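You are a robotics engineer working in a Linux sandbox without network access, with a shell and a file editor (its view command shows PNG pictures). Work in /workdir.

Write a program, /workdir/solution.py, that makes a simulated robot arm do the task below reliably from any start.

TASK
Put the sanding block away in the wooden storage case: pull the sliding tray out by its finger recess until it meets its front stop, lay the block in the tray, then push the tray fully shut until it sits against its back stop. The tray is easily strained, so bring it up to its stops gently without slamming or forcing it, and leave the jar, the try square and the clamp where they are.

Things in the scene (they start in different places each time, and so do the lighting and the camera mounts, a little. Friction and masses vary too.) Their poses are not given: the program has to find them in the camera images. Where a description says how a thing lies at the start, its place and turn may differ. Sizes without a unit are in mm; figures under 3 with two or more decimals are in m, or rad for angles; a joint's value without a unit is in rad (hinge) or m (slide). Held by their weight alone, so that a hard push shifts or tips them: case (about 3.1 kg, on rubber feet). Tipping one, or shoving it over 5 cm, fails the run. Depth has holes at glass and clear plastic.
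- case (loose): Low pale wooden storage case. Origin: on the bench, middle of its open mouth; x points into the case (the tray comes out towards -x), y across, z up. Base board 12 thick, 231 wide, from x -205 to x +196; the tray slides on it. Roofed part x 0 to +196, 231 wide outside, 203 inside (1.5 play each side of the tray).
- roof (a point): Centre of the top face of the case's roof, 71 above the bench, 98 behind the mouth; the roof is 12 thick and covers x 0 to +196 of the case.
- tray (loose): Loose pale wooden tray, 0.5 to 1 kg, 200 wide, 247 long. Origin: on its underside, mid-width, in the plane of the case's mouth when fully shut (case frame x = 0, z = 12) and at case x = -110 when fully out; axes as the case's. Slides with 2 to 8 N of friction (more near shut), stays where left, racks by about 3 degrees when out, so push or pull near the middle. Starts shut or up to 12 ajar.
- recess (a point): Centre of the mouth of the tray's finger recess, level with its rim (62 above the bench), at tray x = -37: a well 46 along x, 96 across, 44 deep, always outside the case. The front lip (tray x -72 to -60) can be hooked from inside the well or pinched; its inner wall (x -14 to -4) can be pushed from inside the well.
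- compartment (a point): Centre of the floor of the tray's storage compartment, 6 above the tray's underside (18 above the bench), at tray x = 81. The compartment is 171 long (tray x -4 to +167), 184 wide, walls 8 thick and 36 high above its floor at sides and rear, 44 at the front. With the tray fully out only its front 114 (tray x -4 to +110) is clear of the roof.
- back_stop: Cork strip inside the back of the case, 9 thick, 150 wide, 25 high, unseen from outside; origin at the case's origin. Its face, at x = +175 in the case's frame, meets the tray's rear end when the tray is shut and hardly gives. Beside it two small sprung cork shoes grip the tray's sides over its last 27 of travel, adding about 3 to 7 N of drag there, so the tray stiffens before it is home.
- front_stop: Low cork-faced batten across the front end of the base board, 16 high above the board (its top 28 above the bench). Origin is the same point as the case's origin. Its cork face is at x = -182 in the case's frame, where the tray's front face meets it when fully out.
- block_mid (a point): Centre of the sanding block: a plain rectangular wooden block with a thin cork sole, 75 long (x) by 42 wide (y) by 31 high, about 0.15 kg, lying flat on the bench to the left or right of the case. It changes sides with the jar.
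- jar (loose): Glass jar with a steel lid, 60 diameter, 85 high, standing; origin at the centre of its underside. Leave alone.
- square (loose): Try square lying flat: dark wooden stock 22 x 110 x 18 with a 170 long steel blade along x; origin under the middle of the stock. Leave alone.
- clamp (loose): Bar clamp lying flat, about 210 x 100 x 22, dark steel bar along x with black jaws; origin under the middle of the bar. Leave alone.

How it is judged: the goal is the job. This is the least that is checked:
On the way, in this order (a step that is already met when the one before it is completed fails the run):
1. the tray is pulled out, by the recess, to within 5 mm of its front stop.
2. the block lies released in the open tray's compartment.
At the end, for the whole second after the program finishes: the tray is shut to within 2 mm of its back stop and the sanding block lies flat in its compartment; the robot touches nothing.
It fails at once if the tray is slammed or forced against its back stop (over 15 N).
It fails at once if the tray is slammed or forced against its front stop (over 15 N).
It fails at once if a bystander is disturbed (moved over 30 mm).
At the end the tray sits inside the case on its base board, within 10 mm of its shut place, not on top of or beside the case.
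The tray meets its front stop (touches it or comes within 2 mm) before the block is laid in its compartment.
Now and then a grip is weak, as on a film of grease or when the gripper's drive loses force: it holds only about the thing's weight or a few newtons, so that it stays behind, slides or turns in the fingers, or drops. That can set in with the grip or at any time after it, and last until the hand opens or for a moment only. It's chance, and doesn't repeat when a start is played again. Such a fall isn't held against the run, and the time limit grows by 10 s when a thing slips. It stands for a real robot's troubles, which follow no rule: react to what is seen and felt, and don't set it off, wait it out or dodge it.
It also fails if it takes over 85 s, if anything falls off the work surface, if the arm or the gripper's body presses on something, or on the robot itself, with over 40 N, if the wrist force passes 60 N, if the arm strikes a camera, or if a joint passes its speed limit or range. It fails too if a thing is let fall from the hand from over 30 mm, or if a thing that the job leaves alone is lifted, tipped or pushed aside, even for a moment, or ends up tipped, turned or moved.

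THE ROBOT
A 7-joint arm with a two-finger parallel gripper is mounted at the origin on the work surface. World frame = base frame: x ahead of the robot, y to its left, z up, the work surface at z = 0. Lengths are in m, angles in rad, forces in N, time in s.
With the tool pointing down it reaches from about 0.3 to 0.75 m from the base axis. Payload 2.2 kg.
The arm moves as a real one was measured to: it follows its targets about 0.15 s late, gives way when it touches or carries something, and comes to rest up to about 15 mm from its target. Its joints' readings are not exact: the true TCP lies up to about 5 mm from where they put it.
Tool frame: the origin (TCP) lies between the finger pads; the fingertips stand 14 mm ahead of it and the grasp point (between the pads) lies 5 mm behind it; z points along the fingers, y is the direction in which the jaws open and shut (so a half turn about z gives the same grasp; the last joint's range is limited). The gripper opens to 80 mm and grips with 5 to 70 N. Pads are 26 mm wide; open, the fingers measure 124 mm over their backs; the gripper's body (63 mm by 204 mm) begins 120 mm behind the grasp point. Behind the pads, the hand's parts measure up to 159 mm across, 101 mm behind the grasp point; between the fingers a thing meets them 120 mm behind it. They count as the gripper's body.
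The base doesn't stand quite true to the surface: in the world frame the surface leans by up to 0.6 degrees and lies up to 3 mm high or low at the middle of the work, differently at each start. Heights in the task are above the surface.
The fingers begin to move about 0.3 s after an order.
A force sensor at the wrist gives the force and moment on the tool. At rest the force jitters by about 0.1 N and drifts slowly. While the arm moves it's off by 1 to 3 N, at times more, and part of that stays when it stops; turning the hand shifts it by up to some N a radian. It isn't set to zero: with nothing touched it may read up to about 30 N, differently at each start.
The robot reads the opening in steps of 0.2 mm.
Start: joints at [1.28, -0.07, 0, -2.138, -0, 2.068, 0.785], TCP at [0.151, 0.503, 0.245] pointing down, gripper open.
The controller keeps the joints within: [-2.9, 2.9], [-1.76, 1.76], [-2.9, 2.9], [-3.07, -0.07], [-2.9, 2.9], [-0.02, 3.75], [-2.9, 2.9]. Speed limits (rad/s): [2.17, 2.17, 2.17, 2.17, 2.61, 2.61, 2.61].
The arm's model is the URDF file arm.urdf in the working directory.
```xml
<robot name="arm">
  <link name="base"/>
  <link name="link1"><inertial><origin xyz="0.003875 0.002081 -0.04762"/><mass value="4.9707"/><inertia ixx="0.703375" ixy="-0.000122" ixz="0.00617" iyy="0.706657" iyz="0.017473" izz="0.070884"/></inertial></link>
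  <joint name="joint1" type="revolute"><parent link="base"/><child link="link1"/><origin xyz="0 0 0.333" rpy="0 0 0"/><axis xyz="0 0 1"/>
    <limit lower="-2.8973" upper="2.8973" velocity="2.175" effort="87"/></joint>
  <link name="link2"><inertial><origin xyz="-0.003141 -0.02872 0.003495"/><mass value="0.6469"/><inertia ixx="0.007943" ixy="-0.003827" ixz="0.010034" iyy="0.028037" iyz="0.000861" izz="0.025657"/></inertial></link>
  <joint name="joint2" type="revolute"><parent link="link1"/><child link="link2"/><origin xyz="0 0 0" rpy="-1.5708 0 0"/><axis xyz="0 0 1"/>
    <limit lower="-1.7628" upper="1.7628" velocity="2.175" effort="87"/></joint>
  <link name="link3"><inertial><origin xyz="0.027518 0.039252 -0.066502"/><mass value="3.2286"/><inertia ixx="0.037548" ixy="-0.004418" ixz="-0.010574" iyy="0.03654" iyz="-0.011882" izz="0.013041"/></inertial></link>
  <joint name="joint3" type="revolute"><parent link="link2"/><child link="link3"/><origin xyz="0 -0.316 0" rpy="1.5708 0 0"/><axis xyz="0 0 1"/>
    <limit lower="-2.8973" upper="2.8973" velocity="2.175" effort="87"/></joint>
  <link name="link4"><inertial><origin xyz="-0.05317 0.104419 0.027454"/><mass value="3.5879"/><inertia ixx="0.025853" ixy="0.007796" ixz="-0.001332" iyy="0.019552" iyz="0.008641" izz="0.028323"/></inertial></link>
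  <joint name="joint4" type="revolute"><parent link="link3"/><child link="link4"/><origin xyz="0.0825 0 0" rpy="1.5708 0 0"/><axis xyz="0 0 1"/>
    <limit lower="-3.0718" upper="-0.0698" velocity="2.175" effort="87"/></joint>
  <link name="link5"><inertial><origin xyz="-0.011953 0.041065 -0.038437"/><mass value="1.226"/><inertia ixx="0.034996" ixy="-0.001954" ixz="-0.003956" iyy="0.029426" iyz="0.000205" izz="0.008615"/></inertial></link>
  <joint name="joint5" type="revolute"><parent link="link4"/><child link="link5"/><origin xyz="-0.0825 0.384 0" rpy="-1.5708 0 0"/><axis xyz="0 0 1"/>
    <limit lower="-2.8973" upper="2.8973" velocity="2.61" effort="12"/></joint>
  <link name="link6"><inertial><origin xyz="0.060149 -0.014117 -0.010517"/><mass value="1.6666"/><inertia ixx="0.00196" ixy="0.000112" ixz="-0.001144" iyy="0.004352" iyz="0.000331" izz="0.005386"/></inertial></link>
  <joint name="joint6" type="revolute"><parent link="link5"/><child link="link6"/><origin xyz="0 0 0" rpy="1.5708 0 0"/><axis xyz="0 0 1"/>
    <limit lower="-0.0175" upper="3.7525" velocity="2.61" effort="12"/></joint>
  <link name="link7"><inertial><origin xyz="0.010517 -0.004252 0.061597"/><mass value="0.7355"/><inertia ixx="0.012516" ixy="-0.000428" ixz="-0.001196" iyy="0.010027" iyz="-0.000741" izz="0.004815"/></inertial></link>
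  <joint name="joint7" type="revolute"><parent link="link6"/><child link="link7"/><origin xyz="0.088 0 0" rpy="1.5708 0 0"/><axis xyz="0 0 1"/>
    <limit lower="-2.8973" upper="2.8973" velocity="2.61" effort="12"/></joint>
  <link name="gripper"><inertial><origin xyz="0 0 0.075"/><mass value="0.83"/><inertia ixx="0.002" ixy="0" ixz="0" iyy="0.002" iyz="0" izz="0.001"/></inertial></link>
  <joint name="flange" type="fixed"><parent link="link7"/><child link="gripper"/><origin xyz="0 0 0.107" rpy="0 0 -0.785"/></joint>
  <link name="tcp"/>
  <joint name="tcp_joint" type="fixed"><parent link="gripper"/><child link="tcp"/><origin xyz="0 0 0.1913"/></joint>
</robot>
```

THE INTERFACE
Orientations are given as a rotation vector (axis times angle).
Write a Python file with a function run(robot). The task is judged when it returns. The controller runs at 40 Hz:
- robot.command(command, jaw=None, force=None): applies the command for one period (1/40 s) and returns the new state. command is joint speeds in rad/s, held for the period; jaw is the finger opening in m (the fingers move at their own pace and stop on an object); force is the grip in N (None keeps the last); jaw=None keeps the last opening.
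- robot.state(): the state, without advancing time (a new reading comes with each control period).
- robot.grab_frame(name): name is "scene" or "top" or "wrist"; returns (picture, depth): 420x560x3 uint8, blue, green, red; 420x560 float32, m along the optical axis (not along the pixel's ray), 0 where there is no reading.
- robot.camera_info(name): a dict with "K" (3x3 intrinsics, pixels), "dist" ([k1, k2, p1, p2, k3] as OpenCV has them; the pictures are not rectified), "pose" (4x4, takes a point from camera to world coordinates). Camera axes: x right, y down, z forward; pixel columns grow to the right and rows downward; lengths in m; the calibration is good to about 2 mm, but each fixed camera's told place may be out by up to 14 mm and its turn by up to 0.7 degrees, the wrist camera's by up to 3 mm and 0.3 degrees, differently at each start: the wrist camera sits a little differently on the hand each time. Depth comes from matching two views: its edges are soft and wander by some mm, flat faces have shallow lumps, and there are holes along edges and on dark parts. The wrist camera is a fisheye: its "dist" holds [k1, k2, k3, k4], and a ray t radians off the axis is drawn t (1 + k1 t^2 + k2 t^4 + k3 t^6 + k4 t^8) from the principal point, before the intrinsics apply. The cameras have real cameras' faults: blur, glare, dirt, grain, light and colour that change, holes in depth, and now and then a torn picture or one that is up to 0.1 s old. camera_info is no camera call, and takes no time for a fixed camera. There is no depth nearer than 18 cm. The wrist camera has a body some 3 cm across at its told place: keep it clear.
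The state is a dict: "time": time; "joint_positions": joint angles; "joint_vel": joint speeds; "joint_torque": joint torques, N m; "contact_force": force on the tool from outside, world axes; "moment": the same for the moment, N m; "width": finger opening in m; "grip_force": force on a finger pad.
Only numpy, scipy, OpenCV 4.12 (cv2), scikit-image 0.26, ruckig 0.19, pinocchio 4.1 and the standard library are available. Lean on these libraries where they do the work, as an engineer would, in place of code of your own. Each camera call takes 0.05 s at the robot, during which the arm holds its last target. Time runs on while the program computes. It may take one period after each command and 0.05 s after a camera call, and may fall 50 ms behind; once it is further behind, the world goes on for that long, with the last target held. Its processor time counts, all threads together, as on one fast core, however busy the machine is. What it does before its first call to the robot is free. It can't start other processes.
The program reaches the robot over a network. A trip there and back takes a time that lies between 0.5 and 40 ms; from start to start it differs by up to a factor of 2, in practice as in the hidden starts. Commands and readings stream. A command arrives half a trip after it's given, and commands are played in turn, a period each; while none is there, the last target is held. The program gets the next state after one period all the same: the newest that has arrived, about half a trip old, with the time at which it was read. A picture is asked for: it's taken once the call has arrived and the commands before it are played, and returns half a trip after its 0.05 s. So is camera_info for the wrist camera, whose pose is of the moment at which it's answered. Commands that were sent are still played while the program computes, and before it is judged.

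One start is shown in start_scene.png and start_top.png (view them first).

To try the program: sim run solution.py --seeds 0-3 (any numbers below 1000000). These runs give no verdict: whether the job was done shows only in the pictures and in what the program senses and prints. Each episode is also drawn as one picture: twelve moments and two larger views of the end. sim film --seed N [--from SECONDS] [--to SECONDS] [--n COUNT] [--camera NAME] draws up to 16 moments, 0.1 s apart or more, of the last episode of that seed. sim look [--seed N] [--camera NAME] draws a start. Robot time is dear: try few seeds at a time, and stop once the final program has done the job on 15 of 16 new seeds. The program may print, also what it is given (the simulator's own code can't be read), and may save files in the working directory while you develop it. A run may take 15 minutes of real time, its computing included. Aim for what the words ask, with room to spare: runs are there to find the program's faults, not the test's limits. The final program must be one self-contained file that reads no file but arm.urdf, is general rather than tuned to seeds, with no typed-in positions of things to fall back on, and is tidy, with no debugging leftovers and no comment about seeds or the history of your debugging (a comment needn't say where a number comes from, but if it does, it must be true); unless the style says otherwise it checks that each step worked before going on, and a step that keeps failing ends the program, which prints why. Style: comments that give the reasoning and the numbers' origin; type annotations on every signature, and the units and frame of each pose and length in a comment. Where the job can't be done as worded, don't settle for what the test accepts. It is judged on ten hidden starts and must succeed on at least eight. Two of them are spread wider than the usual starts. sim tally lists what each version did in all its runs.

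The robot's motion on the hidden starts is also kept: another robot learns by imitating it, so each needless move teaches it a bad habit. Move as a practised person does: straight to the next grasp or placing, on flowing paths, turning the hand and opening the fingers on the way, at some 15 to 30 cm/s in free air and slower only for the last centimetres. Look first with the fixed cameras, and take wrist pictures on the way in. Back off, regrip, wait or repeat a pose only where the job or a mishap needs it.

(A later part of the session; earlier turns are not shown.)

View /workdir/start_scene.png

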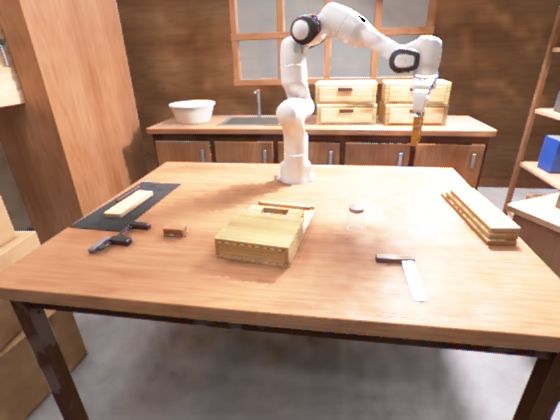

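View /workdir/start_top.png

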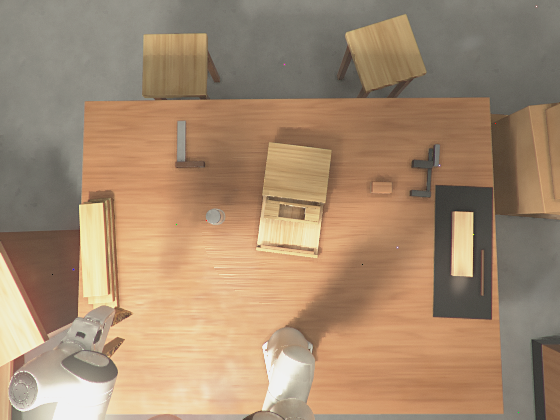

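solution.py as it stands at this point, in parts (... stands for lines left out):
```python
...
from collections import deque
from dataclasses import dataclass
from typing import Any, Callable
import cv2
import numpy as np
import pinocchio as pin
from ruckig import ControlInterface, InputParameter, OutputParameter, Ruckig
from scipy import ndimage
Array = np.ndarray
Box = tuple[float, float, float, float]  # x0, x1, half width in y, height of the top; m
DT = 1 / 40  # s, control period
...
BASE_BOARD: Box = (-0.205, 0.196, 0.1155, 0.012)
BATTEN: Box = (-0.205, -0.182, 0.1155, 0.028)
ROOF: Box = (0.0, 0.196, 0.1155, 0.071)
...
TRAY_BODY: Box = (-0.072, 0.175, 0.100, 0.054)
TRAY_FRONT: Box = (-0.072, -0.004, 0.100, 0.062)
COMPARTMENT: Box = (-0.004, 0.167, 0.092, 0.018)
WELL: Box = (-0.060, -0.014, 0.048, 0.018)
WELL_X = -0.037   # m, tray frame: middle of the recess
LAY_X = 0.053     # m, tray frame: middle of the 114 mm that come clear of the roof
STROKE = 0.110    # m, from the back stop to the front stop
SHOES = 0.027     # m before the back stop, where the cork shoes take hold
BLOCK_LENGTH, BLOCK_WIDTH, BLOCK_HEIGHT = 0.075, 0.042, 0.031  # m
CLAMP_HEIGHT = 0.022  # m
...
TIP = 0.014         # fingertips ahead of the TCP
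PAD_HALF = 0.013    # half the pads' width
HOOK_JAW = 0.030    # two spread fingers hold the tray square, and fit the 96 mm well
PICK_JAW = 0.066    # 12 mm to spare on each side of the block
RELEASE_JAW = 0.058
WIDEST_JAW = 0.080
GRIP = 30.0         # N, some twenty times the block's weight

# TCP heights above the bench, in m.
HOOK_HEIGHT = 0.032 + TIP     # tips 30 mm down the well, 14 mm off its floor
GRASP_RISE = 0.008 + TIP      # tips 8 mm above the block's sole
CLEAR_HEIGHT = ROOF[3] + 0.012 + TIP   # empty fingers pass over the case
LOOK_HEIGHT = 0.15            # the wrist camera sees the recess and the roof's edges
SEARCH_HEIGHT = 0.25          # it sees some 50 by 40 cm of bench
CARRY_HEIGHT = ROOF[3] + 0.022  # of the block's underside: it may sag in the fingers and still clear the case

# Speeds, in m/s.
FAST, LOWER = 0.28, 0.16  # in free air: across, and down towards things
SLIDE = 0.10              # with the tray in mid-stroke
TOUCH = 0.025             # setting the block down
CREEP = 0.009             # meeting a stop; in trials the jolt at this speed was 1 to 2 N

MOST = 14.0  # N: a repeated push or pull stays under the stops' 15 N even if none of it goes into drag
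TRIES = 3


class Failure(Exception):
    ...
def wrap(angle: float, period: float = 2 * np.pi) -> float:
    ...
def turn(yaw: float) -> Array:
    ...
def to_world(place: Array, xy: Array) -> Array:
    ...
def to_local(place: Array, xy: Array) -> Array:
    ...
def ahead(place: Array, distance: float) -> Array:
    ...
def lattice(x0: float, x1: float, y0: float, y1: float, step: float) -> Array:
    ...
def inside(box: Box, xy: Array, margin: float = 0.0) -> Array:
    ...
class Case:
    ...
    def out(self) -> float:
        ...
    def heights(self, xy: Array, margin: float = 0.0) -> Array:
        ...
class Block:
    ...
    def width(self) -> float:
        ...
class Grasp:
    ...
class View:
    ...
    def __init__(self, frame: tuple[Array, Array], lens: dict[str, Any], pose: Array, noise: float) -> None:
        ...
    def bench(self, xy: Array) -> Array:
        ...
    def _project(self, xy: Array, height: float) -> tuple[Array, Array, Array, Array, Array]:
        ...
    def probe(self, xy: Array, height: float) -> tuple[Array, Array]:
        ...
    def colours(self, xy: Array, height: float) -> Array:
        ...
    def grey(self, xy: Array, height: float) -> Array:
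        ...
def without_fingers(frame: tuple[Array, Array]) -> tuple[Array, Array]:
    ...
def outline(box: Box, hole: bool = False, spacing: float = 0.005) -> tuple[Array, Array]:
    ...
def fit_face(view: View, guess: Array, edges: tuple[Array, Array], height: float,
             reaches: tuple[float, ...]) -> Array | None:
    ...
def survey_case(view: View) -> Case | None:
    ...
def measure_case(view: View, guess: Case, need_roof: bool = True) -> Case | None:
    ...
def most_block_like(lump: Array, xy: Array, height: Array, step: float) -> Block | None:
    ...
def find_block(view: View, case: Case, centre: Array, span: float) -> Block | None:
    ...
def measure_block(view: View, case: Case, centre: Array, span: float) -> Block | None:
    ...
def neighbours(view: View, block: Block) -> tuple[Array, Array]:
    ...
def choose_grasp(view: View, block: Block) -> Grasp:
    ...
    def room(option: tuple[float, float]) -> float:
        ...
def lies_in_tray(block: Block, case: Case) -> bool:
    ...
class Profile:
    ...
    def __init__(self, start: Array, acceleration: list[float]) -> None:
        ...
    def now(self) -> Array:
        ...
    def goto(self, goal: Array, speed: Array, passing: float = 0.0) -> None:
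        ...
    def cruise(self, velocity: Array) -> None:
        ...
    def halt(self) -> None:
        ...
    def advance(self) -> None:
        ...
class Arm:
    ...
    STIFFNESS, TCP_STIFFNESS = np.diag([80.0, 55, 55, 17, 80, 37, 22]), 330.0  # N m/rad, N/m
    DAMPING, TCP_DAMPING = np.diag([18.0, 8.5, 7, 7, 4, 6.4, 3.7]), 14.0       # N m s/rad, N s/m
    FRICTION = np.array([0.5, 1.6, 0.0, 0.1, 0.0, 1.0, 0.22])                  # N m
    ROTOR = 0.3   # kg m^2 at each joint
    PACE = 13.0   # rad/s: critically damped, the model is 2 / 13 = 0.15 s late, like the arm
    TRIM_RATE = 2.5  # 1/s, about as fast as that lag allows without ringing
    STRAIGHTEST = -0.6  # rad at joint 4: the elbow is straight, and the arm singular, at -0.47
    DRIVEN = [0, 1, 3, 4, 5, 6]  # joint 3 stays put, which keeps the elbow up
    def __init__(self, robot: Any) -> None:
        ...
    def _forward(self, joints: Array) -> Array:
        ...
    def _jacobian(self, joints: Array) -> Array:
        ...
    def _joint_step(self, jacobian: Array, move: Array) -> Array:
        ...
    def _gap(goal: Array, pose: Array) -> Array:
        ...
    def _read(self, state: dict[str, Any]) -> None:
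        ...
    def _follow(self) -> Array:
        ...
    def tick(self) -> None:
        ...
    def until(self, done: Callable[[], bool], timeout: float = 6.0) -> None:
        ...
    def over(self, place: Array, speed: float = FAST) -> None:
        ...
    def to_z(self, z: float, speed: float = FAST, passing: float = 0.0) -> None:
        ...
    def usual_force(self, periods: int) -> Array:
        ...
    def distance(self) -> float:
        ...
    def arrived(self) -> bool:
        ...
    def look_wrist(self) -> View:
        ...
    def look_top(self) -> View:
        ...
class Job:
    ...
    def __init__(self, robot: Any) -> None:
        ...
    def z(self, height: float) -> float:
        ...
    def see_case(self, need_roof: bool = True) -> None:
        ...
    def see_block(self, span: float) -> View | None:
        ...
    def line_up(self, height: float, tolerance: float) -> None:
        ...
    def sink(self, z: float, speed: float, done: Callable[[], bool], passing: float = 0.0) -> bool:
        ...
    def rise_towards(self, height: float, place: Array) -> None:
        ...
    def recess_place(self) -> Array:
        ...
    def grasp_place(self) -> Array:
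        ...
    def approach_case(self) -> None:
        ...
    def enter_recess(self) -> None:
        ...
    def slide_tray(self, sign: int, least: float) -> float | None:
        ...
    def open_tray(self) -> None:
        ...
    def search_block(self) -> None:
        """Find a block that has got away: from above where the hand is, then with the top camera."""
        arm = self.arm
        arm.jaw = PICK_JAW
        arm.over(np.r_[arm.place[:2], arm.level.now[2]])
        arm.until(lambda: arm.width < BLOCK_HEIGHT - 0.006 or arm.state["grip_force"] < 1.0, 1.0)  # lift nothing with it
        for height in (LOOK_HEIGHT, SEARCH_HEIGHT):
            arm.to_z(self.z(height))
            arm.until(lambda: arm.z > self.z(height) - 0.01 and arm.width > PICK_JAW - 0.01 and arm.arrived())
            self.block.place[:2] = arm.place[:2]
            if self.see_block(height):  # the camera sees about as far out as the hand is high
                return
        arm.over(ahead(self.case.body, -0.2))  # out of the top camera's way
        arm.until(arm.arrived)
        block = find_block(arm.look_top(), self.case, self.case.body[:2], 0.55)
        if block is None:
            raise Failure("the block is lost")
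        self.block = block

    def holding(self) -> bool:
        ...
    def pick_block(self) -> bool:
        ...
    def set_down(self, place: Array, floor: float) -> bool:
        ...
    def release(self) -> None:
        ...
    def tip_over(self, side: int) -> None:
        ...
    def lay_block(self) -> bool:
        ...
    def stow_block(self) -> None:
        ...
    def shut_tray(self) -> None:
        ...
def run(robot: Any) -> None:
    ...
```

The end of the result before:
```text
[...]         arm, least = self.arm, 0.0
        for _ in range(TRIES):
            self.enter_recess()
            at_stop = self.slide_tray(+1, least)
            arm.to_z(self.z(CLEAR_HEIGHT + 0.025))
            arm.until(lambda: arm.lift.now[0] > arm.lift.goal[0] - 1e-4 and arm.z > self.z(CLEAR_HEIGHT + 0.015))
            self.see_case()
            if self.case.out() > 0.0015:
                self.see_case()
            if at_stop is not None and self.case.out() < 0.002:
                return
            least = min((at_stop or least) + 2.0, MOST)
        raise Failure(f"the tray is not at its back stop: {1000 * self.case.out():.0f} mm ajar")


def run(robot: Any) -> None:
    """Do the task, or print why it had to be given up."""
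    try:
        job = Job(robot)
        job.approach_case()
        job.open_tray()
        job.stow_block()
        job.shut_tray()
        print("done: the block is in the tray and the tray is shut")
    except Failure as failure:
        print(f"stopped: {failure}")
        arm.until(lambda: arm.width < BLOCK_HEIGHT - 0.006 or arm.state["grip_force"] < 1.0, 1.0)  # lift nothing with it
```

```bash
cd /workdir; python3 - <<'E'
s=open('solution.py').read()
def rep(a,b):
    global s
    assert s.count(a)==1,(s.count(a),a)
    s=s.replace(a,b)
rep("in trials the jolt at this speed was 1 to 2 N","the jolt measured at this speed is 1 to 2 N")
rep("it sees some 50 by 40 cm of bench","it sees half a metre of bench and more")
rep("  # the camera sees about as far out as the hand is high","  # the higher the hand, the wider the search")
rep('''        arm.until(lambda: arm.width < BLOCK_HEIGHT - 0.006 or arm.state["grip_force"] < 1.0, 1.0)  # lift nothing with it
''','''        # Whatever may still be in the fingers is let go before the hand rises.
        arm.until(lambda: arm.width < BLOCK_HEIGHT - 0.006 or arm.state["grip_force"] < 1.0, 1.0)
''')
open('solution.py','w').write(s)
E
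cat > inj2.py <<'E'

_st=Job.slide_tray; _seen=set()
def _st2(self,sign,least):
    rd=Arm._read; first=sign not in _seen; _seen.add(sign); body=self.case.body
    def r(a,s):
        x=to_local(body,a.place[:2])[0]
        if first and (x>-.034 if sign>0 else x<-.147): s=dict(s); s['contact_force']=np.array(s['contact_force'])-np.r_[7*sign*turn(body[2])[:,0],0]*(a.touching)
        rd(a,s)
    Arm._read=r
    try: return _st(self,sign,least)
    finally: Arm._read=rd
Job.slide_tray=_st2
E
mk(){ (cat solution.py rec.py; echo "DROP=$2; LATE=$3"; cat inj.py) > $1; }
mk d1.py 0.23 0; mk d2.py 0.21 0; mk d3.py 0.26 0; cat solution.py rec.py inj2.py > d4.py
sim run d1.py --seeds 30 >l1 & sim run d2.py --seeds 31 > l2 & sim run d3.py --seeds 32 > l3 & sim run d4.py --seeds 33 > l4; wait; cat l1 l2 l3 l4
```

```text
seed 30: ran (29.48 s, 0.12 s of it while the program computed)
  peaks (forces smoothed over 0.04 s; joint_speed as a share of its limit): {'wrist_N': 12.16, 'joint_speed': 0.32}
  printed:
    log 2625103536
    3.10-3.15 see_case  body [ 0.5499 -0.0351  0.0566] out 3.0 rack 0.1 bench 1.0 z 0.168
    4.10-7.75 slide_tray  5.003172681217542
    8.35-8.40 see_case  body [ 0.5499 -0.0351  0.0566] out 109.8 rack 0.0 bench 0.0 z 0.110
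    10.00-10.05 see_block True [ 0.4721 -0.3619  1.7743] top 30.8 sole 0 tilt 0.00 bench 2.7 z 0.124 intray [  13.4107 -323.5376]
    8.40-11.30 pick_block True w 40.5 off 1.7
    inject 12.425
    11.30-13.15 set_down False 
    the block is not laid yet; looking for it
    14.05-14.10 see_block True [ 0.4767 -0.2185  0.0108] top 29.7 sole 0 tilt 0.34 bench 1.1 z 0.151 intray [  26.2091 -180.563 ]
    13.15-14.10 search_block  [ 0.4767 -0.2185  0.0108] top 29.7 sole 0 tilt 0.34 bench 1.1 z 0.151 intray [  26.2091 -180.563 ]
    15.22-15.28 see_block True [ 0.4735 -0.2388  0.2472] top 31.0 sole 0 tilt 0.01 bench 0.5 z 0.118 intray [  21.9174 -200.6951]
    14.10-16.98 pick_block True w 40.5 off 0.2
    16.98-19.66 set_down True 
    20.78-20.83 see_block True [ 0.4914 -0.0346  0.049 ] top 49.3 sole 0 tilt 0.00 bench 0.7 z 0.101 intray [51.4763  2.1994]
    21.91-27.31 slide_tray  8.406062727810067
    28.08-28.13 see_case  body [ 0.5498 -0.0352  0.056 ] out -0.1 rack 0.3 bench 1.1 z 0.118
    done: the block is in the tray and the tray is shut
seed 30 drawn, picture: /workdir/pics/film_43_30.png
1 run
seed 31: ran (31.87 s, 0.09 s of it while the program computed)
  peaks (forces smoothed over 0.04 s; joint_speed as a share of its limit): {'wrist_N': 8.78, 'joint_speed': 0.34}
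  printed:
    log 2625013410
    3.57-3.62 see_case  body [ 0.6227 -0.167   0.0037] out 4.5 rack 0.1 bench 5.4 z 0.172
    4.69-8.79 slide_tray  5.658842619261552
    9.39-9.44 see_case  body [ 0.6227 -0.167   0.0037] out 110.2 rack 0.0 bench 3.6 z 0.115
    11.72-11.77 see_block True [0.5623 0.3547 1.8254] top 30.9 sole 0 tilt 0.00 bench 6.8 z 0.129 intray [ 51.6121 520.4289]
    9.44-13.42 pick_block True w 40.5 off 0.1
    inject 15.3917
    13.42-16.12 set_down False 
    the block is not laid yet; looking for it
    17.02-17.07 see_block True [0.5472 0.0026 0.0154] top 30.4 sole 0 tilt 0.26 bench 5.1 z 0.156 intray [ 35.2569 168.4648]
    16.12-17.07 search_block  [0.5472 0.0026 0.0154] top 30.4 sole 0 tilt 0.26 bench 5.1 z 0.156 intray [ 35.2569 168.4648]
    18.20-18.25 see_block True [0.5467 0.0209 3.0073] top 31.0 sole 0 tilt 0.00 bench 5.0 z 0.125 intray [ 34.8379 186.7743]
    17.07-19.85 pick_block True w 40.5 off 1.1
    19.85-22.48 set_down True 
    23.62-23.68 see_block True [ 0.5644 -0.1688  3.1471] top 49.3 sole 0 tilt 0.01 bench 4.8 z 0.104 intray [51.8067 -2.9992]
    24.75-29.70 slide_tray  8.598323035119286
    30.48-30.52 see_case  body [ 0.6223 -0.1671  0.0053] out -0.6 rack -0.2 bench 5.1 z 0.121
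    done: the block is in the tray and the tray is shut
seed 31 drawn, picture: /workdir/pics/film_40_31.png
1 run
seed 32: ran (30.47 s, 0.11 s of it while the program computed)
  peaks (forces smoothed over 0.04 s; joint_speed as a share of its limit): {'wrist_N': 53.9, 'joint_speed': 0.35}
  printed:
    log 2625026868
    2.88-2.93 see_case  body [ 0.5922  0.0301 -0.0572] out 4.7 rack 0.5 bench 5.8 z 0.172
    4.11-7.98 slide_tray  5.620172013897973
    8.58-8.63 see_case  body [ 0.5922  0.0301 -0.0572] out 109.9 rack 0.4 bench 5.1 z 0.116
    10.21-10.26 see_block True [ 0.6005 -0.2487  0.4633] top 31.1 sole 0 tilt 0.02 bench 6.7 z 0.130 intray [ 132.074  -278.4694]
    8.63-11.78 pick_block True w 40.5 off 0.7
    inject 12.6083
    11.78-13.33 set_down False 
    the block is not laid yet; looking for it
    14.51-14.56 see_block True [ 0.5879 -0.1102  2.9629] top 31.0 sole 0 tilt 0.00 bench 6.1 z 0.153 intray [ 112.5828 -140.6826]
    13.33-14.56 search_block  [ 0.5879 -0.1102  2.9629] top 31.0 sole 0 tilt 0.00 bench 6.1 z 0.153 intray [ 112.5828 -140.6826]
    15.43-15.48 see_block True [ 0.5889 -0.1127  2.9469] top 31.0 sole 0 tilt 0.01 bench 3.3 z 0.102 intray [ 113.6343 -143.2189]
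    grasp Grasp(offset=array([0.016, 0.003]), jaw=0.054000000000000006, away=array([-0.1303, -0.9915]))
    14.56-18.76 pick_block False w 54.1 off 0.7
    the block is not laid yet; looking for it
    20.78-20.84 see_block True [ 0.5871 -0.1122  2.9482] top 30.9 sole 0 tilt 0.01 bench 6.8 z 0.150 intray [ 111.8533 -142.7861]
    18.76-20.84 search_block  [ 0.5871 -0.1122  2.9482] top 30.9 sole 0 tilt 0.01 bench 6.8 z 0.150 intray [ 111.8533 -142.7861]
    20.89-20.94 see_block True [ 0.5868 -0.1124  2.9546] top 31.0 sole 0 tilt 0.02 bench 6.2 z 0.154 intray [ 111.5727 -142.9389]
    grasp Grasp(offset=array([0.016, 0.003]), jaw=0.054000000000000006, away=array([-0.1337, -0.991 ]))
    20.84-21.72 pick_block False w 54.0 off 0.7
    the block is not laid yet; looking for it
    23.52-23.57 see_block True [ 0.5871 -0.1117  2.9406] top 31.1 sole 0 tilt 0.01 bench 6.2 z 0.148 intray [ 111.8116 -142.28  ]
    21.72-23.57 search_block  [ 0.5871 -0.1117  2.9406] top 31.1 sole 0 tilt 0.01 bench 6.2 z 0.148 intray [ 111.8116 -142.28  ]
    23.72-23.77 see_block True [ 0.5871 -0.1115  2.9747] top 31.0 sole 0 tilt 0.01 bench 6.3 z 0.152 intray [ 111.8683 -142.066 ]
    grasp Grasp(offset=array([0.016, 0.003]), jaw=0.054000000000000006, away=array([-0.1409, -0.99  ]))
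    23.57-27.04 pick_block False w 54.1 off 0.7
    the block is not laid yet; looking for it
    29.07-29.12 see_block True [ 0.5866 -0.1122  2.961 ] top 30.9 sole 0 tilt 0.01 bench 6.2 z 0.150 intray [ 111.4045 -142.8114]
    27.04-29.12 search_block  [ 0.5866 -0.1122  2.961 ] top 30.9 sole 0 tilt 0.01 bench 6.2 z 0.150 intray [ 111.4045 -142.8114]
    stopped: the block cannot be laid flat in the tray
seed 32 drawn, picture: /workdir/pics/film_41_32.png
1 run
seed 33: ran (10.27 s, 0.09 s of it while the program computed)
  peaks (forces smoothed over 0.04 s; joint_speed as a share of its limit): {'wrist_N': 5.16, 'joint_speed': 0.29}
  printed:
    log 2625267045
    2.94-2.99 see_case  body [ 0.5947  0.016  -0.0823] out 6.1 rack 0.2 bench 2.9 z 0.172
    3.97-6.44 slide_tray  9.08647169940731
    7.04-7.09 see_case  body [ 0.5947  0.016  -0.0823] out 100.1 rack 0.2 bench 3.0 z 0.113
    stopped: the wrist camera cannot make out the case
seed 33 drawn, picture: /workdir/pics/film_42_33.png
1 run
```

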